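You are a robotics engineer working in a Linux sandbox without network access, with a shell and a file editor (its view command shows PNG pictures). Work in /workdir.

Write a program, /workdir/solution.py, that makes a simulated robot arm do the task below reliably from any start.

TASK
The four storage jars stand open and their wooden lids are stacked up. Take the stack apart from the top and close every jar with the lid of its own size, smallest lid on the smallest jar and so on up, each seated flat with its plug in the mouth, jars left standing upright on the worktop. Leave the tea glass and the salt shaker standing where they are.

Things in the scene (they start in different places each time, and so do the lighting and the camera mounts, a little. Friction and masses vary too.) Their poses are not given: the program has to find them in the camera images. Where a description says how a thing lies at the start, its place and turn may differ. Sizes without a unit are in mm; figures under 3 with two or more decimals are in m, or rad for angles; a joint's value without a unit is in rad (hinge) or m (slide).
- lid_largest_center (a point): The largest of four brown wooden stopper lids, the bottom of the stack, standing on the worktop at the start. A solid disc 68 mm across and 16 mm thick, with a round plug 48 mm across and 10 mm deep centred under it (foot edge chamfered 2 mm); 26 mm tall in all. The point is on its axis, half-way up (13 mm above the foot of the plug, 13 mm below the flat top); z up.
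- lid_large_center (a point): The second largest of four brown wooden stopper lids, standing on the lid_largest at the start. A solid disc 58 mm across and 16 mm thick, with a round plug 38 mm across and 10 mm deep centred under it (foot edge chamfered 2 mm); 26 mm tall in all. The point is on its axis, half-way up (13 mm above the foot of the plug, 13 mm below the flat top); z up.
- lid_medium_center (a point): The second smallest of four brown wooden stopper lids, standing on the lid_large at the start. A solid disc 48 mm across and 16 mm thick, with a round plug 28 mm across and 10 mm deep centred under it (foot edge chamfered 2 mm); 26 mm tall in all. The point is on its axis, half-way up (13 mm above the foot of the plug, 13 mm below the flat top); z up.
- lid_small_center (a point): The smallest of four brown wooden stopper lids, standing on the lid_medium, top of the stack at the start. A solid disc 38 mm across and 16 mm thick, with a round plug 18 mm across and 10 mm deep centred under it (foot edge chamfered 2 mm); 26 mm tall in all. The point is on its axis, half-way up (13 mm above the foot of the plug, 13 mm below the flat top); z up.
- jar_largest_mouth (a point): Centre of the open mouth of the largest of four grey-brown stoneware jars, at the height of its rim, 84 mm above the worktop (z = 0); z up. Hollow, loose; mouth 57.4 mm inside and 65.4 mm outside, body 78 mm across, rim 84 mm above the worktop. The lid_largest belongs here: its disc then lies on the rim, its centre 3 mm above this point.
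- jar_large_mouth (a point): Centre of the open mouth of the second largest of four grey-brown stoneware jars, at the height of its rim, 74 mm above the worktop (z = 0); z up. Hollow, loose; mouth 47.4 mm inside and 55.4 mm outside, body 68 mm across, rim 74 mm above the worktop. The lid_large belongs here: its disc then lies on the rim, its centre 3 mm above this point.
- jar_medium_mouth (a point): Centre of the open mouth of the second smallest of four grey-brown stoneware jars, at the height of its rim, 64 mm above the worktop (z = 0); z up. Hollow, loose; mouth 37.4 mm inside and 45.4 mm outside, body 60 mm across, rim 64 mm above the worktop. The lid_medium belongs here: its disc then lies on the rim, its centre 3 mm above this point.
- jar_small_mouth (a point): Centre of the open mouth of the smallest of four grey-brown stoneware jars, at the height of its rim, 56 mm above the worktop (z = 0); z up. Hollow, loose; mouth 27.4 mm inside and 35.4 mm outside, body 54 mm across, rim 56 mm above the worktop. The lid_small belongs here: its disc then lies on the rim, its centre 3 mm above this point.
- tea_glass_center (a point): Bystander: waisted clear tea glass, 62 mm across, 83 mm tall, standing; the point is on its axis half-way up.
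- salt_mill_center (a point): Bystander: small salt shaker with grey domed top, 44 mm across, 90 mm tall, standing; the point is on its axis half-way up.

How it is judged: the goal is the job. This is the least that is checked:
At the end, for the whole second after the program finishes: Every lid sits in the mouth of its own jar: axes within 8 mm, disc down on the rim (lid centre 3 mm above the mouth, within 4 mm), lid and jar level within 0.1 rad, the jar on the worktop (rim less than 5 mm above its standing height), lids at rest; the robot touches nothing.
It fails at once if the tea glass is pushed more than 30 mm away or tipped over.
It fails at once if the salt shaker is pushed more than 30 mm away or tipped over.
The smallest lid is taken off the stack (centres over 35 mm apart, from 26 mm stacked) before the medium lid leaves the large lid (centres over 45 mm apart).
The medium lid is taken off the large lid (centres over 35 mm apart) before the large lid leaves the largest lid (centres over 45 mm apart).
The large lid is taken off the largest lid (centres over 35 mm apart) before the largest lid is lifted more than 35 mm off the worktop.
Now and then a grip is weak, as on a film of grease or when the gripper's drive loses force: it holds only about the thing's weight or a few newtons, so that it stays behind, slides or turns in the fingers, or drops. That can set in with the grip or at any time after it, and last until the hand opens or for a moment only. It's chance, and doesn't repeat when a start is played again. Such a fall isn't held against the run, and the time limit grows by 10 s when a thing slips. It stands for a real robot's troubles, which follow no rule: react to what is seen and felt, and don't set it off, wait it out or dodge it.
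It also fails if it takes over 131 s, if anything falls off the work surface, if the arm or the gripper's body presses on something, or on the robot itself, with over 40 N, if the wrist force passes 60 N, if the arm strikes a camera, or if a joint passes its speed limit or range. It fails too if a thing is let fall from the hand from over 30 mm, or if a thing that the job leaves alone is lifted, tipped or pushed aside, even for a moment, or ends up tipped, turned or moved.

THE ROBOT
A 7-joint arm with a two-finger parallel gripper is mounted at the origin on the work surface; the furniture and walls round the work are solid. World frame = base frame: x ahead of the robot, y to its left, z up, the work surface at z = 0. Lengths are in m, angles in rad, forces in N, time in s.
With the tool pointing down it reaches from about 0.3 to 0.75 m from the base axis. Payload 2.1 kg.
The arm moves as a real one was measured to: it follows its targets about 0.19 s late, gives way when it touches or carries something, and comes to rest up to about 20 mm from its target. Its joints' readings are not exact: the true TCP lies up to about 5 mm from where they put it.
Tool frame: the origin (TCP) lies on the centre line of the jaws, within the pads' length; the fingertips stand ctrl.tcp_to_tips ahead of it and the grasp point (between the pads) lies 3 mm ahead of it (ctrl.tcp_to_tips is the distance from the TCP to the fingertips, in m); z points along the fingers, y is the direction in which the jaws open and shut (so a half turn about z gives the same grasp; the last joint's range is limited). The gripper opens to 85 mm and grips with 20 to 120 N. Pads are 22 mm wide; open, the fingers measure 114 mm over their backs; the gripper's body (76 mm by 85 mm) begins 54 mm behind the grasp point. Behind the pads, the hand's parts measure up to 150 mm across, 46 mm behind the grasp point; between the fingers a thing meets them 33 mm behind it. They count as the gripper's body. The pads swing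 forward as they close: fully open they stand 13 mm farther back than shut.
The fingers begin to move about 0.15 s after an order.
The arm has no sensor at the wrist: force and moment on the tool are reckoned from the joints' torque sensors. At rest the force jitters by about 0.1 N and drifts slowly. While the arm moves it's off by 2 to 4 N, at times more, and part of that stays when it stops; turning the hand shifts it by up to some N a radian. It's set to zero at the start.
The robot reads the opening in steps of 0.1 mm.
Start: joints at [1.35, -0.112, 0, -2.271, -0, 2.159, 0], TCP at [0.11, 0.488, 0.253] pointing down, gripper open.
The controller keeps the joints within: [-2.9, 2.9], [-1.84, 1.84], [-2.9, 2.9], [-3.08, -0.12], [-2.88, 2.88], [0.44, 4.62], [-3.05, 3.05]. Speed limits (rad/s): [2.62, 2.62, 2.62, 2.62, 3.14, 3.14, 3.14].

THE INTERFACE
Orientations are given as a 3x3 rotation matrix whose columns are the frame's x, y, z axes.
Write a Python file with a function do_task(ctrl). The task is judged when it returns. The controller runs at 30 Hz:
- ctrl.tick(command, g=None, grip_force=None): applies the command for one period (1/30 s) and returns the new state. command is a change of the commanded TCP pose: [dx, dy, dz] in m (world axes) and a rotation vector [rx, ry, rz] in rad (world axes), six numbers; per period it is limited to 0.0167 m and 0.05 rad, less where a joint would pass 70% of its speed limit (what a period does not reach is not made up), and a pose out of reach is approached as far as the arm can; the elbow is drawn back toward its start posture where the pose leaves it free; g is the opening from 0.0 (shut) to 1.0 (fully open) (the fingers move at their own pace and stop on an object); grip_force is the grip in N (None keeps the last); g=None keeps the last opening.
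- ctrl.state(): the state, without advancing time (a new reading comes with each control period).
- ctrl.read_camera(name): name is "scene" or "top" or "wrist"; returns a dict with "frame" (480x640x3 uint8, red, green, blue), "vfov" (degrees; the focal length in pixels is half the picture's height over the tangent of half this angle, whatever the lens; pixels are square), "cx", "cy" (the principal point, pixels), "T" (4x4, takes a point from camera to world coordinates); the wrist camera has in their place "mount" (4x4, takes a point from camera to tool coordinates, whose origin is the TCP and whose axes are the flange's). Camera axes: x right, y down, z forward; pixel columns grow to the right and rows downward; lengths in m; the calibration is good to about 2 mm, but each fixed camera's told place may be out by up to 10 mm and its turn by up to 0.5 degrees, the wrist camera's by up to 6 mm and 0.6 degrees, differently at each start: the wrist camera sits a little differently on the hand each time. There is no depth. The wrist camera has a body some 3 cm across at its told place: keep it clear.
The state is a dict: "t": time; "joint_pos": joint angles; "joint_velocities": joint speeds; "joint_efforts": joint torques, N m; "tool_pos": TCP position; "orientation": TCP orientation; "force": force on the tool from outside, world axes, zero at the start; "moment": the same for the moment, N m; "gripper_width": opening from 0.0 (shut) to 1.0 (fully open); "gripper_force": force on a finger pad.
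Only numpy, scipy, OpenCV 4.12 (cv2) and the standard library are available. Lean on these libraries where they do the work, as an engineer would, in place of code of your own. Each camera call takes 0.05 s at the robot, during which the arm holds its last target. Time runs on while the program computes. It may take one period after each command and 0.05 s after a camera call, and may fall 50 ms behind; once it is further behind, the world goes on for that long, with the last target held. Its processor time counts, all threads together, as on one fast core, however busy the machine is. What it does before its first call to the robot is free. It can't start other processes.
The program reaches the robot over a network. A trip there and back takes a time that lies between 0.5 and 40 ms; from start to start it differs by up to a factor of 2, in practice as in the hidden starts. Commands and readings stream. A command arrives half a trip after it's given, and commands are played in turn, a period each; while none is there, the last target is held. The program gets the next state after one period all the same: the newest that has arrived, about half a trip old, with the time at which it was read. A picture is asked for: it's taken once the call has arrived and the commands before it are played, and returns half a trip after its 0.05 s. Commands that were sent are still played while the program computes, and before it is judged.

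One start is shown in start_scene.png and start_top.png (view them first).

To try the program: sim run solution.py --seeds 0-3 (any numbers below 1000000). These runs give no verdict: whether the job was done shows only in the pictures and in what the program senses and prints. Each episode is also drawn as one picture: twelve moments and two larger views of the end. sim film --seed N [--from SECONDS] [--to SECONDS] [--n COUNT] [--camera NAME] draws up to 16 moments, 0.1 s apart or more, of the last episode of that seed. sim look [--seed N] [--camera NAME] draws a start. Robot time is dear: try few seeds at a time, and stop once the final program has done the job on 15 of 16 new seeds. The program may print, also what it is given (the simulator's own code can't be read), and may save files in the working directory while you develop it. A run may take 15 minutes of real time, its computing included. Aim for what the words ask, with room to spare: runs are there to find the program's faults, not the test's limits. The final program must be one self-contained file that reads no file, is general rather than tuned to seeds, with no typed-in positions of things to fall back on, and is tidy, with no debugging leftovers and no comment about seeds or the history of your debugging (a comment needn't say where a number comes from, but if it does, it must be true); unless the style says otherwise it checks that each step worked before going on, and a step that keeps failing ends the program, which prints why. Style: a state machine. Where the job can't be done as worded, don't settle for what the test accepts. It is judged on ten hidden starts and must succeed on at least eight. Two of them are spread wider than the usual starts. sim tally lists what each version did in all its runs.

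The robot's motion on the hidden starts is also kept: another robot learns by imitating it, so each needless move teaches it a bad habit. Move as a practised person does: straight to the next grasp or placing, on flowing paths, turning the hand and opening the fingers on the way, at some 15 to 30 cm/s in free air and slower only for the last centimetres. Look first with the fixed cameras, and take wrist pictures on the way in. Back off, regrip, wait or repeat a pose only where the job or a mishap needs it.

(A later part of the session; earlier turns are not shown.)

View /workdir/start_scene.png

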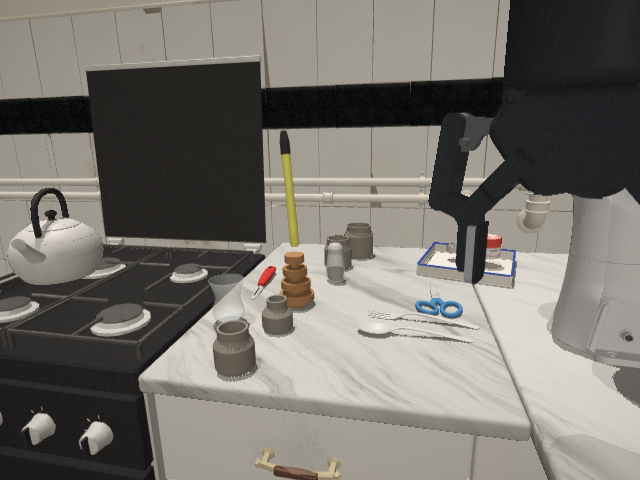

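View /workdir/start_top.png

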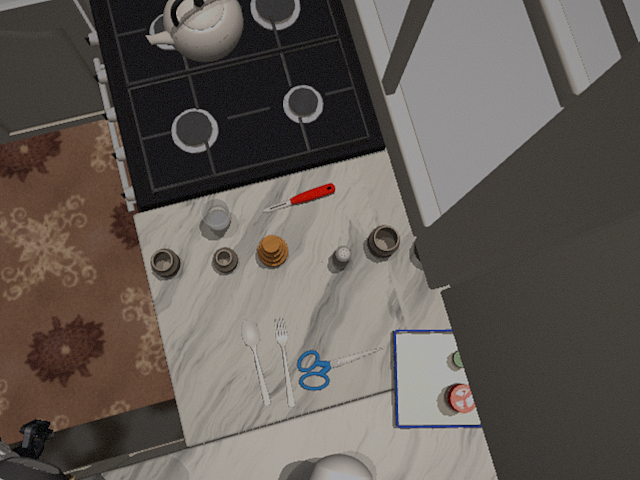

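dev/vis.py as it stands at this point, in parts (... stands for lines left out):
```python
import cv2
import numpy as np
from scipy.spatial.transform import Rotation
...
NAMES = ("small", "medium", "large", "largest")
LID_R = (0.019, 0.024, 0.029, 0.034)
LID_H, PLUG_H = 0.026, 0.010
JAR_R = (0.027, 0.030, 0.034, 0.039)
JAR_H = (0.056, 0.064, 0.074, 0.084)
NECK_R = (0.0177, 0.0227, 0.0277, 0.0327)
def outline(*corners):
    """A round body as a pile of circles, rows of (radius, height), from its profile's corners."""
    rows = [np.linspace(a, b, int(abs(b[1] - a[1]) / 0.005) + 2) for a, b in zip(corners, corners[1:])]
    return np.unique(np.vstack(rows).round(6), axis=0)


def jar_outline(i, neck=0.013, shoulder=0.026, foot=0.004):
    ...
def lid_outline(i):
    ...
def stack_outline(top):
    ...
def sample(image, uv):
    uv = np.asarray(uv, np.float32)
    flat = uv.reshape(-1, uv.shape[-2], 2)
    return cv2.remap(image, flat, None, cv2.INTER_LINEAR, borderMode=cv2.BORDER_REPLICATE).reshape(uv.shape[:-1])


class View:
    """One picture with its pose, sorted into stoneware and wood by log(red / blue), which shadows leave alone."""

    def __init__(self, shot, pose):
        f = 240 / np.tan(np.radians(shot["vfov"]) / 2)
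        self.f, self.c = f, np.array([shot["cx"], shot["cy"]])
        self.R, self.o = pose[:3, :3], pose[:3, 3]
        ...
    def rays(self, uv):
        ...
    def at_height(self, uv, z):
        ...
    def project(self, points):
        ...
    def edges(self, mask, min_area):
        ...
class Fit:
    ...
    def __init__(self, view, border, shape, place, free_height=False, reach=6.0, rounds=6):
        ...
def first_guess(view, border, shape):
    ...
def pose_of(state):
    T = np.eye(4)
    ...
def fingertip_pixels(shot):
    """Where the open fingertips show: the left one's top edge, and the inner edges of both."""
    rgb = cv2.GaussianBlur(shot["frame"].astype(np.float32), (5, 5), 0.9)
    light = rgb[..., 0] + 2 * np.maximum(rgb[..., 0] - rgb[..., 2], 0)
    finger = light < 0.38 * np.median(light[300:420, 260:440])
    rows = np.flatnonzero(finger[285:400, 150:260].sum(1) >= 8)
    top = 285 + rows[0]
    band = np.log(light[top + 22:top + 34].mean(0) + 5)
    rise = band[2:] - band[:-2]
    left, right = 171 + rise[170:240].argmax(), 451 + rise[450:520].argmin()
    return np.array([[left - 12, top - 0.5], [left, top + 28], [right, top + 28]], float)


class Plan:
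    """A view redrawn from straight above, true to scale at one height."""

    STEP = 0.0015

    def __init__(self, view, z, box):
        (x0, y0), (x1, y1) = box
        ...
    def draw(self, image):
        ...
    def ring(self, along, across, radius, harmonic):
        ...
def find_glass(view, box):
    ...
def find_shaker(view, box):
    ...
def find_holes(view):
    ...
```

```bash
cd /workdir; cat > solution.py <<'E'
"""Close four jars with the lids from a stack.

The fixed cameras give the layout, wrist pictures taken on the way refine it (Map), a clearance
check picks the hand's turn and lean at each stop (Room), and a state machine does the job (Job).
"""
from collections import deque

import cv2
import numpy as np
from scipy import fft
from scipy.spatial.transform import Rotation

cv2.setNumThreads(1)

# ------------------------------------------------------------------ sizes, smallest first, in m
NAMES = ("small", "medium", "large", "largest")
LID_R = (0.019, 0.024, 0.029, 0.034)
LID_H, PLUG_H = 0.026, 0.010
JAR_R = (0.027, 0.030, 0.034, 0.039)
JAR_H = (0.056, 0.064, 0.074, 0.084)
NECK_R = (0.0177, 0.0227, 0.0277, 0.0327)
GLASS, SHAKER = (0.031, 0.083), (0.022, 0.090)      # radius, height
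MAX_OPENING = 0.085

# ------------------------------------------------------------------ the kitchen's fixed parts
WALL_POINT, WALL_NORMAL = np.array([0.389, -0.385]), np.array([-0.258, 0.966])
ALONG_WALL = np.array([0.966, 0.258])
WORKTOP_LENGTH, WORKTOP_DEPTH = 0.41, 0.71          # from WALL_POINT to the stove and to the front edge
PIPES_OUT, PIPES_Z = 0.030, (0.13, 0.21)
BROOM = np.array([[0.712, -0.225, 0.0], [0.750, -0.272, 0.34]])
WORK_BOX = np.array([[0.30, -0.38], [0.76, 0.42]])

# ------------------------------------------------------------------ motion
PERIOD = 1 / 30
SPEED, CLIMB, CREEP, ACCEL = 0.28, 0.20, 0.05, 0.8
TURN_ARM = 0.22          # a radian of turn counts as this much travel
CLEAR_Z = 0.115          # whatever is lowest, lid or fingertips, travels at this height
GRIP_DEPTH = 0.012       # fingertips below the lid's top
GRIP_FORCE = 40.0
LEANS = (0.0, 0.15, 0.3, 0.45)
TRIES = 4


class GiveUp(Exception):
    """A step keeps failing."""


def tips_ahead(opening):
    """From the TCP to the fingertips; the pads swing back on 57 mm links as they open."""
    return 0.022 - 0.057 * (0.995 - np.cos(np.arcsin(opening / 0.114 - 0.096)))


def hand_frame(yaw, lean=0.0, roll=0.0):
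    """The tool pointing down, turned by yaw and leaning about the jaw axis toward the camera's side."""
    angles = np.stack(np.broadcast_arrays(yaw, -lean, roll), -1)
    frames = Rotation.from_euler("ZYX", angles.reshape(-1, 3)).as_matrix() * (1, -1, -1)
    return frames.reshape(angles.shape[:-1] + (3, 3))


def turned(vector):
    return Rotation.from_rotvec(vector).as_matrix()


def from_wall(xy):
    return (xy - WALL_POINT) @ WALL_NORMAL


def on_worktop(xy, margin=0.015):
    return (xy[0] > WORK_BOX[0, 0] and margin < from_wall(xy) < WORKTOP_DEPTH - margin
            and (xy - WALL_POINT) @ ALONG_WALL < WORKTOP_LENGTH - margin)


def distance(a, b):
    return float(np.hypot(a[0] - b[0], a[1] - b[1]))


# ================================================================== vision
def outline(*corners):
    """A round body as a pile of circles, rows of (radius, height), from its profile's corners."""
    rows = [np.linspace(a, b, int(abs(b[1] - a[1]) / 0.005) + 2) for a, b in zip(corners, corners[1:])]
    return np.unique(np.vstack(rows).round(6), axis=0)


JAR_SHAPE = [outline((r - 0.003, 0), (r, 0.005), (r, h - 0.026), (n, h - 0.013), (n, h))
             for r, n, h in zip(JAR_R, NECK_R, JAR_H)]
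LID_SHAPE = [outline((r - 0.012, 0), (r - 0.010, 0.002), (r - 0.010, PLUG_H), (r, PLUG_H), (r, LID_H))
             for r in LID_R]
STACK_SHAPE = np.vstack([LID_SHAPE[i] + (0, (3 - i) * LID_H) for i in range(4)])


def sample(image, uv):
    grid = np.asarray(uv, np.float32).reshape(-1, uv.shape[-2], 2)
    return cv2.remap(image, grid, None, cv2.INTER_LINEAR, borderMode=cv2.BORDER_REPLICATE).reshape(uv.shape[:-1])


def focal_length(shot):
    return shot["frame"].shape[0] / 2 / np.tan(np.radians(shot["vfov"]) / 2)


class View:
    """One picture with its pose, sorted into stoneware and wood by log(red / blue), which shadows leave alone."""

    def __init__(self, shot, rotation, origin, stone_tint=0.06, wood_tint=0.45):
        self.f, self.c = focal_length(shot), np.array([shot["cx"], shot["cy"]])
        self.R, self.o = rotation, origin
        red, self.grey, blue = cv2.split(cv2.GaussianBlur(shot["frame"].astype(np.float32), (5, 5), 0.9) + 2)
        tint = cv2.log(red / blue)
        t, g = tint[::8, ::8], self.grey[::8, ::8]
        plain = t[(g > 0.6 * np.percentile(g, 90)) & (t < 0.4)]
        white = np.float32(np.median(plain) if plain.size else 0)
        self.tint = tint - white
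        self.excess = red - blue * np.exp(white)
        self.free = np.ones(tint.shape, np.uint8)
        k = np.ones((3, 3), np.uint8)
        redness = cv2.log(red / self.grey)
        coloured = self.tint > wood_tint
        self.red = coloured & (redness > 0.72 * tint)
        self.wood = cv2.morphologyEx((coloured & ~self.red & (redness > 0.25 * tint)).astype(np.uint8), cv2.MORPH_OPEN, k)
        self.vivid = cv2.dilate((self.tint > 0.9 * wood_tint).astype(np.uint8), k, iterations=2)
        stone = (cv2.blur(self.tint, (3, 3)) > stone_tint) & (self.vivid == 0) & (self.grey > 14)
        self.stone = cv2.morphologyEx(stone.astype(np.uint8), cv2.MORPH_OPEN, k, iterations=2)

    def rays(self, uv, frame=np.eye(3)):
        """Sideways run of each pixel's ray per metre of descent, in the given axes."""
        d = np.concatenate([(uv - self.c) / self.f, np.ones(uv.shape[:-1] + (1,))], -1) @ (self.R.T @ frame)
        return d[..., :2] / np.maximum(-d[..., 2:], 1e-3)

    def at_height(self, uv, z):
        return self.o[:2] + self.rays(np.asarray(uv, float)) * (self.o[2] - z)

    def project(self, points):
        q = (points - self.o) @ self.R
        return q[..., :2] / np.maximum(q[..., 2:], 1e-3) * self.f + self.c

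    def shows(self, point, margin=30):
        u, v = self.project(np.asarray(point, float))
        return margin < u < 640 - margin and margin < v < 480 - margin and self.free[int(v), int(u)] > 0

    def borders(self, mask, min_area, max_step):
        """For each patch of the mask, its border against plain background: rows of (u, v, outward normal)."""
        found = []
        steps = np.arange(-5, 5.1, 0.5)
        for contour in cv2.findContours(mask, cv2.RETR_LIST, cv2.CHAIN_APPROX_NONE)[0]:
            if cv2.contourArea(contour, True) > -min_area:
                continue
            c = contour[:, 0].astype(float)
            along = np.roll(c, -4, 0) - np.roll(c, 4, 0)
            keep = slice(None, None, int(np.clip(len(c) // 100, 1, max_step)))
            c, along = c[keep], along[keep]
            n = along[:, ::-1] * (-1, 1) / (np.linalg.norm(along, axis=1, keepdims=True) + 1e-9)
            across = sample(self.excess, c[:, None] + n[:, None] * steps[:, None])
            inner, outer = across[:, 3:7].mean(1), across[:, -3:].mean(1)
            filled = (across[:, 6:-2] - outer[:, None]) / np.maximum(inner - outer, 1)[:, None]
            edge = c + n * (0.5 * np.clip(filled, 0, 1).sum(1) - 1.9)[:, None]
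            beyond = c + 4.5 * n
            good = ((beyond > 2) & (beyond < (637, 477))).all(1) & (inner - outer > 2.5)
            good &= (sample(self.tint, beyond) < 0.3) & (sample(self.free, beyond) > 0) & (sample(self.free, c) > 0)
            if good.sum() >= 12:
                found.append(np.hstack([edge, n])[good])
        return found


class Fit:
    """A round body fitted to border pixels. `place` is the foot of its axis, `frame` its axes.

    Seen along its axis every circle of the body stays a circle, so a pixel's distance from the
    outline is its least distance from any of them.
    """

    def __init__(self, view, border, shape, place, height_slack=0.0, reach=8.0, sharp=1.5, rounds=6, frame=np.eye(3)):
        uv, normal = border[:, :2], border[:, 2:]
        t = view.rays(uv, frame)
        du, dv = view.rays(uv + (1, 0), frame) - t, view.rays(uv + (0, 1), frame) - t
        start = (np.asarray(place, float) - view.o) @ frame
        at, rows = start.copy(), np.arange(len(uv))
        prior = np.diag([1e3, 1e3, 1 / max(height_slack, 1e-6) ** 2])
        for width in np.geomspace(reach, sharp, rounds):
            drop = np.maximum(-at[2] - shape[:, 1], 0.01)
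            centres, radii = at[:2] / drop[:, None], shape[:, 0] / drop
            gap = np.hypot(t[:, :1] - centres[:, 0], t[:, 1:] - centres[:, 1]) - radii
            k = gap.argmin(1)
            n = t - centres[k]
            n /= np.linalg.norm(n, axis=1, keepdims=True) + 1e-12
            grad = np.stack([(n * du).sum(1), (n * dv).sum(1)], 1)
            per_pixel = np.linalg.norm(grad, axis=1) + 1e-12
            miss = gap[rows, k] / per_pixel
            facing = (grad * normal).sum(1) / per_pixel > 0.8
            J = np.column_stack([n, (n * centres[k]).sum(1) + radii[k]]) / (drop[k] * per_pixel)[:, None]
            w = facing / (1 + (miss / width) ** 2) ** 2
            A = J.T @ (J * w[:, None])
            at += np.linalg.solve(A + prior, J.T @ (w * miss) + prior @ (start - at))
        self.place, self.frame = view.o + frame @ at, frame
        self.miss, self.circle = miss, k
        self.on = facing & (np.abs(miss) < 1.5 * sharp)
        self.support = w.sum()
        self.share = self.support / len(uv)
        self.arc = len(np.unique(np.floor(np.arctan2(*normal[self.on].T) / (np.pi / 12)))) / 24
        information = A * min(1.0, 12 / max(self.support, 1)) / 0.8 ** 2 + np.eye(3) * 1e3
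        self.spread = frame @ np.linalg.inv(information) @ frame.T


def first_guess(view, border, shape, z=0.0, frame=np.eye(3)):
    """The foot of the axis that most border pixels agree on, were they on the outline of this shape."""
    uv, normal = border[:, :2], border[:, 2:]
    t = view.rays(uv, frame)
    n = (view.rays(uv + normal[:, ::-1] * (-1, 1), frame) - t)[:, ::-1] * (1, -1)
    n *= (np.sign((n * (view.rays(uv + normal, frame) - t)).sum(1)) / (np.linalg.norm(n, axis=1) + 1e-12))[:, None]
    drop = view.o[2] - z - shape[:, 1]
    k = ((n * t).sum(1)[:, None] * drop - shape[:, 0]).argmin(1)
    votes = view.o[:2] + t * drop[k, None] - n * shape[k, :1]
    some = votes[::max(1, len(votes) // 60)]
    near = np.linalg.norm(some[:, None] - votes, axis=2) < 0.010
    return np.append(votes[near[near.sum(1).argmax()]].mean(0), z)


def find_shape(view, border, shape, z=0.0, **options):
    return Fit(view, border, shape, first_guess(view, border, shape, z), **options)


class Plan:
    """A view redrawn from straight above, true to scale at one height."""

    STEP = 0.0016

    def __init__(self, view, z, box):
        self.origin = box[0]
        x, y = box[0] - view.o[:2]
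        grid = np.array([[self.STEP, 0, x], [0, self.STEP, y], [0, 0, z - view.o[2]]])
        lens = np.array([[view.f, 0, view.c[0]], [0, view.f, view.c[1]], [0, 0, 1]])
        warp, size = lens @ view.R.T @ grid, tuple(int(n) for n in (box[1] - box[0]) / self.STEP)
        k = np.ones((5, 5), np.uint8)
        plain = view.free & (cv2.dilate(view.stone | view.vivid, k) == 0) & (view.grey > 28)
        grey, plain = (cv2.warpPerspective(image, warp, size, flags=cv2.INTER_LINEAR | cv2.WARP_INVERSE_MAP)
                       for image in (view.grey, plain))
        self.shade, self.plain = cv2.log(grey + 5), cv2.erode(plain, k)

    def ring(self, field, radius, harmonic, not_near=None):
        """The best centre for a ring square to a field of directions (complex numbers), and its score up to 1."""
        r = radius / self.STEP
        pad = int(r) + 3
        y, x = np.mgrid[-pad:pad + 1, -pad:pad + 1]
        band = np.exp(-0.5 * ((np.hypot(x, y) - r) / 0.8) ** 2)
        kernel = (band / band.sum() * np.exp(-1j * harmonic * np.arctan2(-y, -x))).astype(np.complex64)
        size = [fft.next_fast_len(n + 2 * pad) for n in field.shape]
        score = fft.ifft2(fft.fft2((field * self.plain).astype(np.complex64), size) * fft.fft2(kernel, size))
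        score = score.real[pad:pad + field.shape[0], pad:pad + field.shape[1]].copy()
        if not_near is not None:
            cv2.circle(score, tuple(int(n) for n in (not_near - self.origin) / self.STEP), int(0.05 / self.STEP), 0, -1)
        _, best, _, at = cv2.minMaxLoc(score)
        return self.origin + np.array(at) * self.STEP, best


def find_glass(view, box, min_score, shaker):
    """The glass, by the thin bright ring of its rim."""
    plan = Plan(view, GLASS[1], box)
    xx, yy, xy = (cv2.Sobel(plan.shade, -1, a, b) for a, b in ((2, 0), (0, 2), (1, 1)))
    ridge = yy - xx - 2j * xy
    place, score = plan.ring(ridge * (xx + yy < 0) / (np.abs(ridge) + 0.03), 0.0302, 2, shaker)
    return place if score > min_score and on_worktop(place) else None


def find_shaker_dome(view):
    """The shaker from afar: a small disc brighter than what lies round it."""
    plan = Plan(view, 0.078, WORK_BOX)
    slope = cv2.Sobel(plan.shade, -1, 1, 0) + 1j * cv2.Sobel(plan.shade, -1, 0, 1)
    place, score = plan.ring(-slope / (np.abs(slope) + 0.15), 0.0145, 1)
    return place if score > 0.61 and on_worktop(place) else None


def find_shaker_holes(view):
    """The shaker from close by: a black hole with six more round it."""
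    pits = cv2.morphologyEx(cv2.log(view.grey + 5), cv2.MORPH_BLACKHAT, np.ones((11, 11), np.uint8))
    mask = (pits > 0.3) & (view.grey * cv2.exp(pits) > 35) & (view.free > 0) & ((view.stone | view.vivid) == 0)
    _, _, stats, centres = cv2.connectedComponentsWithStats(mask.astype(np.uint8))
    dots = view.at_height(centres[(stats[:, 2:4].max(1) < 16) & (stats[:, 4] >= 4)], 0.088)
    if not 5 <= len(dots) < 500:
        return None
    apart = np.linalg.norm(dots[:, None] - dots, axis=2)
    in_ring = (apart > 0.005) & (apart < 0.0075)
    score = in_ring.sum(1) - ((apart > 0) & (apart < 0.015) & ~in_ring).sum(1)
    return dots[score.argmax()] if score.max() >= 5 else None


def camera_from_fingertips(shot):
    """The wrist camera's place on the hand, from where the fully open fingertips show in its picture."""
    rgb = cv2.GaussianBlur(shot["frame"].astype(np.float32), (5, 5), 0.9)
    light = rgb[..., 0] + 2 * np.maximum(rgb[..., 0] - rgb[..., 2], 0)
    finger = light < 0.38 * np.median(light[300:420, 260:440])
    top = 285 + (finger[285:400, 150:260].sum(1) >= 8).argmax()
    band = np.log(light[top + 22:top + 34].mean(0) + 5)
    rise = band[2:] - band[:-2]
    left, right = 171 + rise[170:240].argmax(), 451 + rise[450:520].argmin()
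    uv = np.array([[left - 12, top - 0.5], [left, top + 28], [right, top + 28]])
    rays = np.column_stack([(uv - (shot["cx"], shot["cy"])) / focal_length(shot), np.ones(3)]) @ shot["mount"][:3, :3].T
    run = rays[:, :2] / rays[:, 2:]
    depth = MAX_OPENING / (run[1, 1] - run[2, 1])
    corner = np.array([-0.0075, 0.0, tips_ahead(MAX_OPENING)])
    return corner - depth * np.array([run[0, 0], run[1:, 1].mean(), 1.0]), corner


# ================================================================== the map
class Map:
    """Where the things are. A Kalman filter holds jars and lids together with the errors of camera and arm."""

    SHIFT, TWIST, TILT, SPIN, DELAY, TABLE = slice(0, 3), slice(3, 6), slice(6, 8), 8, 9, 10
    JAR, LID = 0, 4      # first landmark of each kind

    def __init__(self, mount):
        self.mount = mount
        self.x = np.zeros(27)
        self.x[self.SPIN], self.x[self.DELAY] = -0.035, -0.055
        self.P = np.diag(np.square([0.0035] * 3 + [0.006] * 5 + [0.025, 0.008, 0.004] + [1.0] * 16))
        self.known, self.seen = [False] * 8, [0] * 8
        self.rest = [(3 - i) * LID_H for i in range(4)]      # height of each lid's foot
        self.stacked, self.closed = [0, 1, 2, 3], []
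        self.hints, self.low, self.glass, self.shaker = [], [], None, None
        self.last_tcp = None

    @staticmethod
    def slot(mark):
        return slice(11 + 2 * mark, 13 + 2 * mark)

    def place(self, mark):
        """The foot of a jar's or a lid's axis."""
        return np.append(self.x[self.slot(mark)], self.x[self.TABLE] + (self.rest[mark - self.LID] if mark >= self.LID else 0))

    def doubt(self, mark):
        return float(np.sqrt(np.trace(self.P[self.slot(mark), self.slot(mark)]) / 2))

    def loosen(self, mark, sigma):
        self.P[self.slot(mark), self.slot(mark)] += np.eye(2) * sigma ** 2

    def put(self, mark, xy, sigma):
        s = self.slot(mark)
        self.x[s], self.P[s, :], self.P[:, s] = xy[:2], 0, 0
        self.loosen(mark, sigma)
        self.known[mark], self.seen[mark] = True, 0

    def put_stack(self, xy, sigma):
        self.put(self.LID + 3, xy, sigma)
        base = self.slot(self.LID + 3)
        for mark in range(self.LID, self.LID + 3):
            self.put(mark, xy, 0)
            self.P[self.slot(mark), :] = self.P[base, :]
            self.P[:, self.slot(mark)] = self.P[:, base]
            self.loosen(mark, 0.002)

    def correct(self, H, surprise, noise, gate=25.0):
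        S = H @ self.P @ H.T + noise
        if surprise @ np.linalg.solve(S, surprise) > gate:
            return False
        gain = np.linalg.solve(S, H @ self.P).T
        self.x += gain @ surprise
        self.P -= gain @ S @ gain.T
        return True

    def calibrate(self, shot):
        origin, corner = camera_from_fingertips(shot)
        H = np.zeros((3, len(self.x)))
        H[:, self.SHIFT], H[:, self.TWIST] = np.eye(3), np.cross(np.eye(3), corner - origin).T
        self.correct(H, origin - self.mount[:3, 3], np.diag(np.square([0.0015, 0.0005, 0.0012])))

    @staticmethod
    def tilt_axes(tcp):
        out = np.append(tcp[:2], 0) / np.hypot(*tcp[:2])
        return np.array([out, np.cross((0, 0, 1), out)])

    def hand(self, state):
        """The hand's orientation, its readings corrected."""
        tilt = self.x[self.TILT] @ self.tilt_axes(state["tool_pos"])
        return turned(tilt) @ state["orientation"] @ turned((0, 0, self.x[self.SPIN]))

    # -------------------------------------------------------------- fixed cameras
    def survey(self, top_shot, scene_shot):
        top = View(top_shot, top_shot["T"][:3, :3], top_shot["T"][:3, 3])
        options = dict(reach=3.0, sharp=1.0)
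        best = [0.0] * 4
        for border in self.patches(top, top.stone, 60):
            fits = [find_shape(top, border, shape, **options) for shape in JAR_SHAPE]
            second, i = np.argsort([f.support for f in fits])[-2:]
            if not on_worktop(fits[i].place[:2]) or fits[i].arc < 0.3:
                continue
            if fits[i].arc > 0.7 and fits[i].support > max(1.35 * fits[second].support, best[i]):
                best[i] = fits[i].support
                self.put(self.JAR + i, fits[i].place, 0.012)
            self.hints.append((fits[i].place[:2], i))
        self.spot_stack(top, 0.012, options)
        self.shaker = find_shaker_dome(top)
        self.glass = find_glass(top, WORK_BOX, 0.40, self.shaker)
        red = top.at_height(np.argwhere(top.red[::5, ::5])[:, ::-1] * 5, 0.01)
        self.low = [xy for xy in red if on_worktop(xy) and xy[0] > 0.36]
        if not all(self.known):
            self.survey_from_the_side(scene_shot, options)
        self.drop_hints()

    def survey_from_the_side(self, shot, options):
        """What the cabinets hide from the top camera; this view tells distances only roughly."""
        side = View(shot, shot["T"][:3, :3], shot["T"][:3, 3], stone_tint=0.045, wood_tint=0.32)
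        if not self.known[self.LID]:
            self.spot_stack(side, 0.03, options)
        if all(self.known[:4]):
            return
        missing = [i for i in range(4) if not self.known[i]]
        for border in self.patches(side, side.stone, 100):
            for _ in range(2):
                fit, i = max(((find_shape(side, border, JAR_SHAPE[i], **options), i) for i in missing), key=lambda p: p[0].support)
                xy = fit.place[:2]
                if fit.arc > 0.4 and on_worktop(xy, -0.02) and from_wall(xy) < 0.25 and all(distance(xy, h) > 0.06 for h, _ in self.hints):
                    self.hints.append((xy, i))
                border = border[~fit.on]
                if len(border) < 20:
                    break

    @staticmethod
    def patches(view, mask, min_area):
        """Borders in a fixed camera's picture, cut down to what can stand on the worktop."""
        for border in view.borders(mask, min_area, 2):
            xy = view.at_height(border[:, :2], 0.03)
            depth, along = from_wall(xy), (xy - WALL_POINT) @ ALONG_WALL
            keep = (depth > -0.3) & (depth < WORKTOP_DEPTH + 0.01) & (along < WORKTOP_LENGTH + 0.1) & (xy[:, 0] > WORK_BOX[0, 0])
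            if keep.sum() >= 12:
                yield border[keep]

    def spot_stack(self, view, sigma, options):
        fits = [find_shape(view, border, STACK_SHAPE, **options) for border in self.patches(view, view.wood, 60)]
        fits = [f for f in fits if f.arc >= 0.37 and f.share > 0.25 and on_worktop(f.place[:2], 0.0)]
        if fits:
            self.put_stack(max(fits, key=lambda f: f.support * f.arc).place, sigma)

    def drop_hints(self):
        """Hints are jar-like patches whose size isn't sure; they go once a known jar explains them."""
        jars = [self.place(i) for i in range(4) if self.known[i]]
        self.hints = [h for h in self.hints if len(jars) < 4 and all(distance(h[0], jar) > 0.055 for jar in jars)]

    # -------------------------------------------------------------- wrist camera
    def wrist_view(self, shot, before, after):
        """The view, with the hand's pose at the moment of the picture and the fingers masked out."""
        span = max(after["t"] - before["t"], 1e-3)
        start = self.hand(before)
        velocity = (after["tool_pos"] - before["tool_pos"]) / span
        spin = Rotation.from_matrix(self.hand(after) @ start.T).as_rotvec() / span
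        moment = span + self.x[self.DELAY]
        tcp, hand = before["tool_pos"] + velocity * moment, turned(spin * moment) @ start
        view = View(shot, hand @ turned(self.x[self.TWIST]) @ self.mount[:3, :3],
                    tcp + hand @ (self.mount[:3, 3] + self.x[self.SHIFT]))
        view.tcp, view.hand, view.velocity, view.spin = tcp, hand, velocity, spin
        opening = MAX_OPENING * min(before["gripper_width"], after["gripper_width"])
        half, z = opening / 2 - 0.002, tips_ahead(opening)
        gap = [(-0.014, half), (0.012, half), (0.028, half - 0.006), (0.028, 0.006 - half), (0.012, -half), (-0.014, -half)]
        gap = view.project(tcp + np.array([(x, y, z) for x, y in gap]) @ hand.T).astype(np.int32)
        view.free[max(gap[:, 1].min() + 4, 0):] = 0
        cv2.fillPoly(view.free, [gap], 1)
        if self.last_tcp is not None:
            self.drift(np.linalg.norm(tcp - self.last_tcp))
        self.last_tcp = tcp
        return view

    def drift(self, moved):
        """The arm's own error changes as it moves, which shifts all things alike."""
        self.P[11:, 11:] += (np.kron(np.ones((8, 8)), np.eye(2)) + 0.1 * np.eye(16)) * 1.5e-5 * moved
        self.P[self.TABLE, self.TABLE] += 1e-5 * moved

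    def take(self, view, mark, fit):
        """Weigh in one wrist sighting; the view's pose was worked out from `view.prior`."""
        point = fit.place
        lever = point - view.tcp
        speed = view.velocity + np.cross(view.spin, lever)
        J = np.zeros((3, len(self.x)))
        J[:, self.SHIFT] = view.hand
        J[:, self.TWIST] = np.cross(view.hand.T, point - view.o).T
        J[:, self.TILT] = np.cross(self.tilt_axes(view.tcp), lever).T
        J[:, self.SPIN], J[:, self.DELAY] = np.cross(view.hand[:, 2], lever), speed
        H = -J
        H[:2, self.slot(mark)], H[2, self.TABLE] = np.eye(2), 1
        ray = (point - view.o) / np.linalg.norm(point - view.o)
        noise = (fit.spread + np.outer(speed, speed) * 0.005 ** 2 + np.outer(ray, ray) * 0.002 ** 2
                 + np.eye(3) * (0.0004 + 0.005 * np.hypot(*lever[:2])) ** 2)
        taken = self.correct(H, point + J @ (self.x - view.prior) - self.place(mark), noise)
        self.seen[mark] += taken
        return taken

    def see(self, view, wood):
        view.prior = self.x.copy()
        if self.stacked:
            self.see_stack(view, wood)
        for border in view.borders(view.stone, 900, 5):
            self.see_jar(view, border)
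        self.drop_hints()

    def see_jar(self, view, border):
        rough = first_guess(view, border, JAR_SHAPE[1], self.x[self.TABLE])
        if not on_worktop(rough[:2], 0.0) or any(distance(rough, self.place(i)) < 0.05 for i in self.closed):
            return
        options = dict(z=self.x[self.TABLE], height_slack=0.008)

        def sound(fit):
            return fit.arc >= 0.3 and fit.share > 0.35 and abs(fit.place[2] - self.x[self.TABLE]) < 0.011

        for i in range(4):
            if self.known[i] and distance(rough, self.place(i)) < 0.04:
                fit = find_shape(view, border, JAR_SHAPE[i], **options)
                if sound(fit) and (self.seen[i] or fit.share > 0.5):
                    if not self.take(view, i, fit) and fit.arc > 0.45:
                        self.loosen(i, distance(fit.place, self.place(i)))
                        self.take(view, i, fit)
                    return
                if self.seen[i] >= 2:
                    return
        fits = [find_shape(view, border, shape, **options) for shape in JAR_SHAPE]
        second, i = np.argsort([f.support * sound(f) for f in fits])[-2:]
        fit = fits[i]
        if not sound(fit) or fit.arc < 0.45 or fit.share < 0.5 or i in self.closed or self.seen[i] >= 2:
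            return
        if sound(fits[second]) and fits[second].support > 0.7 * fit.support:
            return
        if self.known[i]:
            self.hints.append((self.place(i)[:2], i))
        for other in range(4):
            if self.known[other] and distance(self.place(other), fit.place) < 0.04:
                self.known[other], self.seen[other] = False, 0
        self.put(i, fit.place, 0.02)
        self.take(view, i, fit)

    def see_stack(self, view, wood):
        base = self.LID + 3
        if not self.seen[base] and len(self.stacked) == 4:
            fits = [find_shape(view, border, STACK_SHAPE, self.x[self.TABLE], sharp=3.0) for border in wood]
            fits = [f for f in fits if f.arc >= 0.37 and f.share > 0.4 and on_worktop(f.place[:2])]
            if not fits:
                return
            self.put_stack(max(fits, key=lambda f: f.support).place, 0.01)
        if not wood or not view.shows(self.place(base), -10 ** -9 + 0):
            return
        border = np.vstack(wood)
        shape = np.vstack([LID_SHAPE[i] + (0, self.rest[i]) for i in self.stacked])
        owner = np.concatenate([[i] * len(LID_SHAPE[i]) for i in self.stacked])
        whole = Fit(view, border, shape, self.place(base), reach=15.0, sharp=4.0, rounds=4)
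        for i in sorted({3, self.stacked[0]}, reverse=True):
            own = border[(owner[whole.circle] == i) & (np.abs(whole.miss) < 12)]
            if len(own) >= 10:
                fit = Fit(view, own, LID_SHAPE[i], whole.place + (0, 0, self.rest[i]), height_slack=0.005)
                if fit.arc >= 0.25 and fit.share > 0.45:
                    self.take(view, self.LID + i, fit)

    def see_shaker(self, view):
        found = find_shaker_holes(view)
        self.shaker = self.shaker if found is None else found

    def see_glass(self, view):
        centre = view.at_height((320, 190), GLASS[1])
        found = find_glass(view, np.array([centre - 0.16, centre + 0.16]), 0.34, self.shaker)
        self.glass = self.glass if found is None else found

    def obstacles(self, but):
        """Rows of (x, y, radius, height) for all that stands on the worktop, but for one landmark."""
        rows = [(*self.place(i)[:2], JAR_R[i], JAR_H[i] + (i in self.closed) * (LID_H - PLUG_H))
                for i in range(4) if self.known[i] and i != but]
        if self.stacked and self.known[self.LID + 3] and but - self.LID not in self.stacked:
            rows += [(*self.place(self.LID + i)[:2], LID_R[i], self.rest[i] + LID_H) for i in self.stacked]
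        rows += [(*xy, *size) for xy, size in ((self.glass, GLASS), (self.shaker, SHAKER)) if xy is not None]
        if but >= self.LID or self.known[but]:
            rows += [(*xy, JAR_R[i], JAR_H[i]) for xy, i in self.hints]
        return np.array(rows + [(*xy, 0.007, 0.02) for xy in self.low]).reshape(-1, 4)


# ================================================================== room for the hand
class Room:
    """Clearance of hand and wrist, modelled as balls, from the things and the kitchen."""

    WANTED = 0.018

    def __init__(self, opening, camera, things):
        half, tips = opening / 2, tips_ahead(opening)
        side = [(0.006, half + 0.008, tips - 0.005, 0.006), (0.005, half + 0.009, tips - 0.018, 0.007),
                (0.006, half + 0.010, tips - 0.032, 0.008), (0.006, half + 0.023, tips - 0.050, 0.010),
                (0.005, 0.058, -0.070, 0.012), (0.021, 0.025, -0.069, 0.018), (0.017, 0.020, -0.105, 0.022)]
        balls = [(a * x, b * y, z, r) for x, y, z, r in side for a in (-1, 1) for b in (-1, 1)]
        balls += [(*camera, 0.022), (0, 0, -0.14, 0.042), (0, 0, -0.19, 0.047), (0.045, 0.045, -0.175, 0.027),
                  (0, 0, -0.25, 0.060), (0, 0, -0.31, 0.060)]
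        self.centres, self.radii = np.array(balls)[:, :3], np.array(balls)[:, 3]
        self.things = things

    def clearance(self, tcp, frames, with_things=False):
        p = tcp[..., None, :] + self.centres @ np.swapaxes(frames, -1, -2)
        z, out = p[..., 2], from_wall(p[..., :2])
        pipes = np.hypot(np.maximum(out - PIPES_OUT, 0), np.maximum(np.maximum(PIPES_Z[0] - z, z - PIPES_Z[1]), 0))
        pole = BROOM[0] + np.clip(z / BROOM[1, 2], 0, 1)[..., None] * (BROOM[1] - BROOM[0])
        gap = np.minimum(np.minimum(out, pipes + np.minimum(out - PIPES_OUT, 0)), np.linalg.norm(p - pole, axis=-1) - 0.013)
        if with_things:
            centre = tcp.reshape(-1, 3).mean(0)
            for x, y, radius, height in self.things[np.hypot(*(self.things[:, :2] - centre[:2]).T) < 0.07 + 3 * self.things[:, 2]]:
                aside, above = np.hypot(p[..., 0] - x, p[..., 1] - y) - radius, z - height
                gap = np.minimum(gap, np.where(above > 0, np.hypot(np.maximum(aside, 0), above), aside))
        return (gap - self.radii).min(-1)

    def cost(self, tcp, frames, start=None, yaw=None, lean=None):
        """How cramped each stance is at the stop, above it and, given a start, on the way there."""
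        above = tcp + (0, 0, 1) * np.maximum(CLEAR_Z + 0.03 - tcp[..., 2:], 0)
        gap = np.minimum(self.clearance(tcp, frames, True), self.clearance(above, frames))
        cost = (np.maximum(self.WANTED - gap, 0) / 0.007) ** 2
        if start is not None and min(from_wall(start[:2]), from_wall(tcp[..., :2]).min()) < 0.2:
            origin = np.append(start[:2], above[..., 2].mean())
            for u in (0.25, 0.5, 0.75):
                between = hand_frame(start[3] + u * (yaw - start[3]), start[4] + u * (lean - start[4]))
                cost += (np.maximum(0.008 - self.clearance(origin + u * (above - origin), between), 0) / 0.007) ** 2
        return cost, gap


# ================================================================== the arm
class Arm:
    """Follows a smooth reference (x, y, z, yaw, lean) and trims away the arm's sag and friction.

    The trim is the gap between the arm's pose and what a second-order model with delay expects.
    """

    OMEGA, DAMPING, DELAY, TRIM_TIME = 9.7, 0.61, 0.075, 0.15

    def __init__(self, ctrl, orientation_of):
        self.ctrl, self.orientation_of = ctrl, orientation_of
        self.read(ctrl.state())
        self.command = self.pose.copy()
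        self.ref, self.velocity = self.pose[:5].copy(), np.zeros(5)
        self.recent = deque([self.ref.copy()] * 4, maxlen=4)
        self.sent = deque([(self.state["t"], self.command.copy())], maxlen=12)
        self.model, self.model_rate, self.model_t = self.pose.copy(), np.zeros(6), self.state["t"]
        self.trim, self.trim_gain = np.zeros(6), np.ones(6)
        self.opening = MAX_OPENING
        self.forces = deque([self.state["force"]], maxlen=15)

    def read(self, state):
        self.state, self.frame = state, self.orientation_of(state)
        yaw, pitch, roll = Rotation.from_matrix(self.frame * (1, -1, -1)).as_euler("ZYX")
        self.pose = np.array([*state["tool_pos"], yaw, -pitch, roll])
        self.width = state["gripper_width"] * MAX_OPENING

    def step(self, wanted):
        """One period, the reference's velocity moving toward the wanted one."""
        change = wanted - self.velocity
        level = np.linalg.norm(change * (1, 1, 0, TURN_ARM, TURN_ARM))
        change[[0, 1, 3, 4]] *= min(1, 1.2 * ACCEL * PERIOD / (level + 1e-9))
        change[2] = np.clip(change[2], -1.5 * ACCEL * PERIOD, 1.5 * ACCEL * PERIOD)
        self.velocity += change
        self.ref += self.velocity * PERIOD
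        self.recent.append(self.ref.copy())
        move = np.append(np.mean(self.recent, 0), 0) - self.trim - self.command
        move /= max(1, np.linalg.norm(move[:3]) / 0.016, np.linalg.norm(move[3:]) / 0.048)
        old, self.command = self.command, self.command + move
        turn = Rotation.from_matrix(hand_frame(*self.command[3:]) @ hand_frame(*old[3:]).T).as_rotvec()
        self.read(self.ctrl.tick([*move[:3], *turn], self.opening / MAX_OPENING, GRIP_FORCE))
        self.forces.append(self.state["force"])
        self.follow_model()

    def follow_model(self):
        now = self.state["t"]
        self.sent.append((now, self.command.copy()))
        times = np.array([t for t, _ in self.sent]) + self.DELAY - PERIOD / 2
        count = int(min(now - self.model_t, 1.0) / 0.008) + 1
        dt = min(now - self.model_t, 1.0) / count
        for t in now - dt * np.arange(count)[::-1]:
            target = self.sent[max(np.searchsorted(times, t) - 1, 0)][1]
            self.model_rate += dt * self.OMEGA * (self.OMEGA * (target - self.model) - 2 * self.DAMPING * self.model_rate)
            self.model += dt * self.model_rate
        self.model_t = now
        self.trim += self.trim_gain * PERIOD / self.TRIM_TIME * (self.pose - self.model - self.trim)
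        self.trim = np.clip(self.trim, -np.repeat([0.03, 0.1], 3), np.repeat([0.03, 0.1], 3))

    def gap_to(self, goal, actual=False):
        """Travel left to the goal, turning included and height left out."""
        return float(np.linalg.norm((goal - (self.pose[:5] if actual else self.ref)) * (1, 1, 0, TURN_ARM, TURN_ARM)))

    def toward(self, goal, z, climb=CLIMB, pace=1.0, ease=7.0):
        """One period toward the goal's place and turn, and toward height z."""
        gap, rise = self.gap_to(goal), z - self.ref[2]
        speed = pace * min(SPEED, np.sqrt(1.4 * ACCEL * gap), 8 * gap)
        wanted = (goal - self.ref) * speed / (gap + 1e-9)
        wanted[2] = np.sign(rise) * min(climb, np.sqrt(1.6 * ACCEL * abs(rise)), ease * abs(rise))
        self.step(wanted)

    def arc(self, goal, hover_z, travel_z):
        """One period of a hop: up to travel height, across, and down a funnel to hover over the goal."""
        gap = self.gap_to(goal)
        travel_z = max(travel_z, hover_z)
        z = hover_z + (travel_z - hover_z) * np.clip((gap - 0.003) / 0.022, 0, 1)
        z = max(z, min(self.ref[2], travel_z + 0.3 * (gap - 0.025)))
        if gap < 0.012:
            z = min(z, max(self.ref[2], hover_z))
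        below = z - self.ref[2]
        self.toward(goal, z, pace=float(np.clip((0.026 - below) / 0.012, 0, 1)), ease=7.0 if below > 0 else 5.0)

    def stay(self):
        self.step(np.zeros(5))

    def push(self):
        """Force on the tool, the last few readings averaged."""
        return np.mean(list(self.forces)[-3:], 0)


# ================================================================== the job
class Job:
    """The state machine; each state is a method that returns the next one."""

    def __init__(self, ctrl):
        self.ctrl = ctrl
        self.map = self.arm = None
        self.lid = 0                  # the lid in work
        self.held = None              # foot of the held lid's axis, in tool axes
        self.to_check = None          # a lid just set down whose seat hasn't been looked at yet
        self.stance = np.zeros(2)     # yaw and lean at the next stop
        self.chores = deque()         # computing left over from a picture, done a piece a period
        self.failures = {}

    def run(self):
        state = self.survey
        while state is not None:
            state = state()

    def note(self, text):
        print("%5.1f s  %s" % (self.arm.state["t"], text))

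    def failed(self, why):
        why = "%s lid: %s" % (NAMES[self.lid], why)
        self.failures[why] = self.failures.get(why, 0) + 1
        self.note(why)
        if self.failures[why] >= TRIES:
            raise GiveUp("%s (%d times)" % (why, TRIES))

    # -------------------------------------------------------------- looking
    def look(self):
        """A wrist picture; returns its view and its wooden borders, those of a held lid left out."""
        before = self.ctrl.state()
        shot = self.ctrl.read_camera("wrist")
        view = self.map.wrist_view(shot, before, self.ctrl.state())
        wood = view.borders(view.wood, 900, 5)
        if self.held is not None and wood:
            wood = self.see_held(view, np.vstack(wood))
        self.map.see(view, wood)
        self.chores = deque([lambda: self.map.see_shaker(view), lambda: self.map.see_glass(view)])
        return view, wood

    def see_held(self, view, border):
        expected = view.tcp + view.hand @ self.held
        fit = Fit(view, border, LID_SHAPE[self.lid], expected, height_slack=0.002, reach=16.0, sharp=2.0, rounds=8)
        if fit.arc >= 0.25 and fit.support > 15 and np.linalg.norm(fit.place - expected) < 0.014:
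            self.held = (fit.place - view.tcp) @ view.hand
        rest = border[np.abs(fit.miss) > 8]
        return [rest] if len(rest) >= 12 else []

    def do_chore(self):
        if self.chores:
            self.chores.popleft()()

    # -------------------------------------------------------------- where to go
    def grip_offset(self):
        """From the TCP to the fingertips, shut on the lid in work."""
        return np.array([0, 0, tips_ahead(2 * LID_R[self.lid])])

    def pick_tcp(self, foot, frames):
        return foot + (0, 0, LID_H - GRIP_DEPTH) - frames @ self.grip_offset()

    def seat_foot(self, jar_foot):
        return jar_foot + (0, 0, JAR_H[self.lid] - PLUG_H)

    def opening_for(self, lid):
        return min(2 * LID_R[lid] + 0.017, MAX_OPENING)

    def whereabouts(self, mark, searched):
        """The foot of a jar or lid, or failing that the next place to look for it."""
        if self.map.known[mark]:
            return self.map.place(mark)
        hints = [xy for xy, i in sorted(self.map.hints, key=lambda h: abs(h[1] - mark))] if mark < Map.LID else []
        sweep = [WALL_POINT + depth * WALL_NORMAL + along * ALONG_WALL
                 for depth, along in ((0.13, 0.19), (0.13, 0.07), (0.15, 0.29), (0.35, 0.27), (0.35, 0.12), (0.56, 0.15), (0.56, 0.3))]
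        for xy in hints + sweep:
            xy = xy + max(0.11 - from_wall(xy), 0) * WALL_NORMAL
            if all(distance(xy, done) > 0.03 for done in searched):
                return np.append(xy, self.map.rest[self.lid] if mark >= Map.LID else 0.0)
        raise GiveUp("the %s %s is nowhere to be seen" % (NAMES[self.lid], "jar" if mark < Map.LID else "lid"))

    def room(self, mark, opening):
        return Room(opening, self.map.mount[:3, 3], self.map.obstacles(mark))

    def yaws(self, foot):
        """Turns of the hand that keep the last joint well within its range."""
        yaws = self.stance[0] + 0.16 * np.arange(-32, 33)
        return yaws[(np.abs(yaws - np.arctan2(foot[1], foot[0])) < 2.3) & (np.abs(yaws) < 2.4)]

    def nearer_wall(self, mark, foot):
        """A place that's only roughly known is planned for as if it were closer to the wall."""
        doubt = min(self.map.doubt(mark), 0.03) if self.map.known[mark] else 0.04
        return foot - np.append(WALL_NORMAL, 0) * np.clip(from_wall(foot[:2]) - 0.065, 0, doubt)

    def plan_pick(self, foot):
        """Yaw and lean for the grasp. The lean stays until the lid is seated, so it must suit the jar too."""
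        i = self.lid
        foot = self.nearer_wall(Map.LID + i, foot)
        yaws, leans = self.yaws(foot), np.array(LEANS)[:, None]
        frames = hand_frame(yaws, leans)
        cost, _ = self.room(Map.LID + i, self.opening_for(i)).cost(self.pick_tcp(foot, frames), frames, self.arm.ref, yaws, leans)
        seat = self.seat_foot(self.nearer_wall(i, self.whereabouts(i, [])))
        later, _ = self.room(i, 2 * LID_R[i] + 0.012).cost(self.pick_tcp(seat, frames), frames)
        cost += (later[:, None, :] + 0.45 * np.abs(yaws[:, None] - yaws)).min(2)
        cost += 0.5 * np.abs(yaws - self.stance[0]) + 2.5 * leans + 0.8 * np.abs(leans - self.stance[1])
        row, column = np.unravel_index(cost.argmin(), cost.shape)
        self.stance = np.array([yaws[column], LEANS[row]])

    def plan_place(self, foot):
        seat = self.seat_foot(self.nearer_wall(self.lid, foot))
        yaws = self.yaws(seat)
        frames = hand_frame(yaws, self.stance[1])
        room = self.room(self.lid, 2 * LID_R[self.lid] + 0.012)
        cost, _ = room.cost(seat - frames @ self.held, frames, self.arm.ref, yaws, self.stance[1])
        self.stance[0] = yaws[(cost + 0.5 * np.abs(yaws - self.stance[0])).argmin()]

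    def pick_goal(self, foot):
        return np.append(self.pick_tcp(foot, hand_frame(*self.stance)), self.stance)

    def place_goal(self, foot):
        return np.append(self.seat_foot(foot) - hand_frame(*self.stance) @ self.held, self.stance)

    def lost_grip(self):
        return self.arm.width < 2 * LID_R[self.lid] - 0.004

    def travel(self, mark, goal_of, plan, hover, hang, tolerance, watch):
        """Hop to a jar or lid, looking on the way, until the hand is lined up `hover` above its goal.

        `hang` is how far the lowest part is below the TCP. `watch` is called each period, with the
        picture if one was taken; a state it returns ends the hop and is passed on.
        """
        arm, searched = self.arm, []
        looks, last_look, settled = deque([0.30, 0.16, 0.07, 0.012]), None, 0
        plan(self.whereabouts(mark, searched))
        started = arm.state["t"]
        while arm.state["t"] - started < 20:
            foot = self.whereabouts(mark, searched)
            goal = goal_of(foot)
            sure = self.map.seen[mark] > 0
            travel_z = self.map.x[Map.TABLE] + CLEAR_Z + hang + (0 if self.map.known[mark] else 0.025)
            hover_z = goal[2] + hover if sure else max(travel_z, goal[2] + hover + 0.025)
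            arm.arc(goal, hover_z, travel_z)
            gap, picture = arm.gap_to(goal, actual=True), None
            due = bool(looks) and gap < looks[0] and (last_look is None or arm.state["t"] - last_look > 0.25)
            due &= gap < 0.03 or arm.pose[2] > travel_z - 0.02
            if due:
                while looks and gap < looks[0]:
                    looks.popleft()
                picture, last_look = self.look(), arm.state["t"]
                if gap > 0.012 or not sure:
                    self.chores.append(lambda: plan(self.whereabouts(mark, searched)))
                else:
                    self.chores.clear()
                goal = goal_of(self.whereabouts(mark, searched))
                if arm.gap_to(goal, actual=True) > 0.02 and not looks:
                    looks.append(0.012)
            else:
                self.do_chore()
            interrupt = watch(picture)
            if interrupt is not None:
                return interrupt
            if looks or self.chores:
                continue
            if arm.gap_to(goal, actual=True) > 0.02:
                looks.append(0.012)
            elif self.map.seen[mark]:
                settled += 1
                if distance(arm.pose, goal) < tolerance * (1 + settled / 45) and arm.ref[2] < goal[2] + hover + 0.008:
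                    return None
            else:
                searched.append(foot)
                if self.map.known[mark]:
                    for other in ([mark] if mark < Map.LID else range(Map.LID, Map.LID + 4)):
                        self.map.known[other] = False
                looks = deque([0.16, 0.07, 0.012])
                plan(self.whereabouts(mark, searched))
        raise GiveUp("the hand can't get over the %s %s" % (NAMES[self.lid], "jar" if mark < Map.LID else "lid"))

    # -------------------------------------------------------------- states
    def survey(self):
        top, scene, wrist = (self.ctrl.read_camera(name) for name in ("top", "scene", "wrist"))
        self.map = Map(wrist["mount"])
        self.map.calibrate(wrist)
        self.map.survey(top, scene)
        self.arm = Arm(self.ctrl, self.map.hand)
        return self.reach

    def reach(self):
        """To the lid in work, opening the fingers and checking the last lid's seat on the way."""
        arm, start_z = self.arm, self.arm.pose[2]

        def watch(_):
            if self.to_check is not None and arm.pose[2] > start_z + 0.018:
                return self.check_seat()
            if self.to_check is None:
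                arm.opening = self.opening_for(self.lid)
            return None

        hang = tips_ahead(self.opening_for(self.lid))
        return self.travel(Map.LID + self.lid, self.pick_goal, self.plan_pick, GRIP_DEPTH + 0.008, hang, 0.003, watch) or self.grasp

    def grasp(self):
        arm, i = self.arm, self.lid
        goal = self.pick_goal(self.map.place(Map.LID + i))
        baseline = np.mean(arm.forces, 0)[2]
        for _ in range(60):
            arm.toward(goal, goal[2], climb=1.4 * CREEP, ease=8.0)
            if arm.pose[2] < goal[2] + 0.005:
                break
            if arm.push()[2] - baseline > 12:
                self.failed("the fingers met something on the way down")
                return self.reach
        arm.opening, widths = 0.0, deque(maxlen=3)
        for _ in range(45):
            arm.toward(goal, goal[2], climb=CREEP)
            widths.append(arm.width)
            if self.lost_grip() or (arm.width < 2 * LID_R[i] + 0.004 and np.ptp(widths) < 0.0004):
                break
        if abs(arm.width - 2 * LID_R[i]) > 0.004:
            self.failed("the fingers didn't close on it")
            return self.recover
        self.held = (self.map.place(Map.LID + i) - arm.pose[:3]) @ arm.frame
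        self.held[1] = 0.0
        if i in self.map.stacked:
            self.map.stacked.remove(i)
        for other in self.map.stacked:
            self.map.loosen(Map.LID + other, 0.001)
        return self.carry

    def carry(self):
        def watch(_):
            return self.dropped if self.lost_grip() else None

        hang = -(self.arm.frame @ self.held)[2]
        return self.travel(self.lid, self.place_goal, self.plan_place, PLUG_H + 0.008, hang, 0.002, watch) or self.seat

    def seat(self):
        """Down until the rim carries the lid; stopping a plug's depth too high means it missed the mouth."""
        arm = self.arm
        goal = self.place_goal(self.map.place(self.lid))
        baseline, stalled = np.mean(arm.forces, 0)[2], 0
        arm.trim_gain[2] = 0
        for _ in range(75):
            z = arm.pose[2]
            arm.toward(goal, goal[2] - 0.005, climb=CREEP, ease=8.0)
            lag = arm.pose[2] - arm.model[2] - arm.trim[2]
            stalled = stalled + 1 if z - arm.pose[2] < 0.0002 and arm.ref[2] < goal[2] - 0.003 else 0
            if self.lost_grip() or arm.push()[2] - baseline > 5 or stalled >= 3:
                break
        self.note("seat: height %.1f lag %.1f force %.1f off %.1f held %s" % (1000 * (arm.pose[2] - goal[2]), 1000 * lag, arm.push()[2] - baseline, 1000 * distance(arm.pose, goal), (self.held * 1000).round(1)))
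        if self.lost_grip():
            arm.trim_gain[2] = 1
            return self.dropped
        if arm.pose[2] > goal[2] + 0.006:
            arm.trim_gain[2] = 1
            self.failed("its plug caught on the rim")
            self.map.loosen(self.lid, 0.005)
            return self.carry
        return self.release

    def release(self):
        arm, i = self.arm, self.lid
        here = arm.ref.copy()
        rest_z = arm.pose[2] - 0.001
        arm.opening = min(2 * LID_R[i] + 0.012, MAX_OPENING)
        for _ in range(30):
            arm.toward(here, rest_z, climb=CREEP)
            if arm.width > 2 * LID_R[i] + 0.002:
                break
        arm.trim_gain[2] = 1
        self.held, self.to_check = None, i
        self.map.closed.append(i)
        self.map.rest[i] = JAR_H[i] - PLUG_H
        if i == 3:
            return self.withdraw
        self.lid += 1
        return self.reach

    def check_seat(self):
        """One picture of the lid just set down; returns a state only if it isn't in its jar's mouth."""
        i, self.to_check = self.to_check, None
        view, wood = self.look()
        expected = self.map.place(i) + (0, 0, self.map.rest[i])
        if wood:
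            fit = Fit(view, np.vstack(wood), LID_SHAPE[i], expected, height_slack=0.004, reach=16.0, sharp=2.0, rounds=8)
            self.note("check %s arc %.2f support %.0f" % (((fit.place - expected) * 1000).round(1), fit.arc, fit.support))
            if fit.arc >= 0.3 and distance(fit.place, expected) < 0.007 and abs(fit.place[2] - expected[2]) < 0.006:
                self.note("%s jar closed" % NAMES[i])
                return None
        return None

    def withdraw(self):
        arm = self.arm
        here = arm.ref.copy()
        while arm.pose[2] < here[2] + 0.04:
            arm.toward(here, here[2] + 0.05)
            if self.to_check is not None and arm.pose[2] > here[2] + 0.025:
                retry = self.check_seat()
                if retry is not None:
                    return retry
        return None

    def dropped(self):
        self.failed("it slipped from the fingers")
        return self.recover

    def recover(self):
        for _ in range(30):
            self.arm.stay()
        self.look()
        raise GiveUp("lost")


def do_task(ctrl):
    try:
        Job(ctrl).run()
    except GiveUp as why:
        print("Stopping:", why)
E
cat > dev/wrap.py <<'E'


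# ---- development recorder
_plain_do_task = do_task
def do_task(ctrl):
    import pickle, time, traceback
    log, pics, ev = [], [], []
    class Proxy:
        tcp_to_tips = ctrl.tcp_to_tips
        def state(s): return ctrl.state()
        def tick(s, c, g=None, f=None):
            cpu = time.process_time() - s.mark
            st = ctrl.tick(c, g, f); a = job.arm
            log.append(dict(s=st, ref=a.ref.copy(), trim=a.trim.copy(), pose=a.pose.copy(), g=g, cpu=cpu, where=where[0])); s.mark = time.process_time(); return st
        def read_camera(s, n):
            a = ctrl.state(); c = ctrl.read_camera(n)
            pics.append(dict(c, name=n, s0=a, s1=ctrl.state(), where=where[0], lid=job.lid, held=None if job.held is None else job.held.copy(), x=None if job.map is None else job.map.x.copy())); s.mark = time.process_time(); return c
    p = Proxy(); p.mark = time.process_time(); job = Job(p); where = ['survey']
    take = Map.take
    def spy(m, view, mark, fit):
        before = m.place(mark); ok = take(m, view, mark, fit)
        ev.append((len(pics) - 1, mark, ok, fit.place - before, m.place(mark), fit.arc, fit.share)); return ok
    Map.take = spy
    try:
        state = job.survey
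        while state is not None:
            where[0] = state.__name__
            if VERBOSE and job.arm: print('   %.1f %s stance %s' % (job.arm.state['t'], where[0], job.stance.round(2)))
            state = state()
    except GiveUp as e: print('Stopping:', e)
    except Exception: print(traceback.format_exc())
    Map.take = take
    m = job.map
    print('cal', (m.x[:11] * 1000).round(1).tolist(), 'wall', [int(1000 * from_wall(m.place(k)[:2])) for k in (0, 1, 2, 3, 7)])
    key = int(pics[0]['T'][0, 3] * 1e5)
    print('key', key)
    pickle.dump((log, pics, ev), open('/workdir/data/r_%d.pkl' % key, 'wb'))
VERBOSE = True
E
cat > dev/go.sh <<'E'
cd /workdir; cat solution.py dev/wrap.py > dev/run.py; [ -n "$2" ] && echo "VERBOSE=False" >> dev/run.py; sim run dev/run.py --seeds $1
E
cat > dev/t9.py <<'E'
import sys; sys.path.insert(0,'.')
from solution import *
import pickle,glob,time
np.set_printoptions(precision=0,suppress=True,linewidth=190)
for f in sorted(glob.glob('data/p[123]_*')):
    log,pics=pickle.load(open(f,'rb')); m=Map(pics[2]['mount']); t0=time.time(); m.calibrate(pics[2]); m.survey(pics[1],pics[0])
    def show(): print('   ',*[(m.place(k)[:2]*1000,m.seen[k]) if m.known[k] else None for k in (0,1,2,3,4,7)],'H',[(h*1000,int(i)) for h,i in m.hints],'G',m.glass if m.glass is None else m.glass*1000,'S',m.shaker if m.shaker is None else m.shaker*1000)
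    print(f,'%.2f s'%(time.time()-t0),len(m.low)); show(); ts=[]
    for c in pics[5:]:
        if c['name']!='wrist': continue
        t0=time.time(); v=m.wrist_view(c,c['s0'],c['s1']); m.see(v,v.borders(v.wood,900,5)); t1=time.time(); m.see_shaker(v); t2=time.time(); m.see_glass(v); ts.append((t1-t0,t2-t1,time.time()-t2))
    show(); print('    cal',(m.x[:11]*1000).round(1).tolist(),np.max(ts,0)*1000)
E
python3 dev/t9.py | sed 's/array//g'
```

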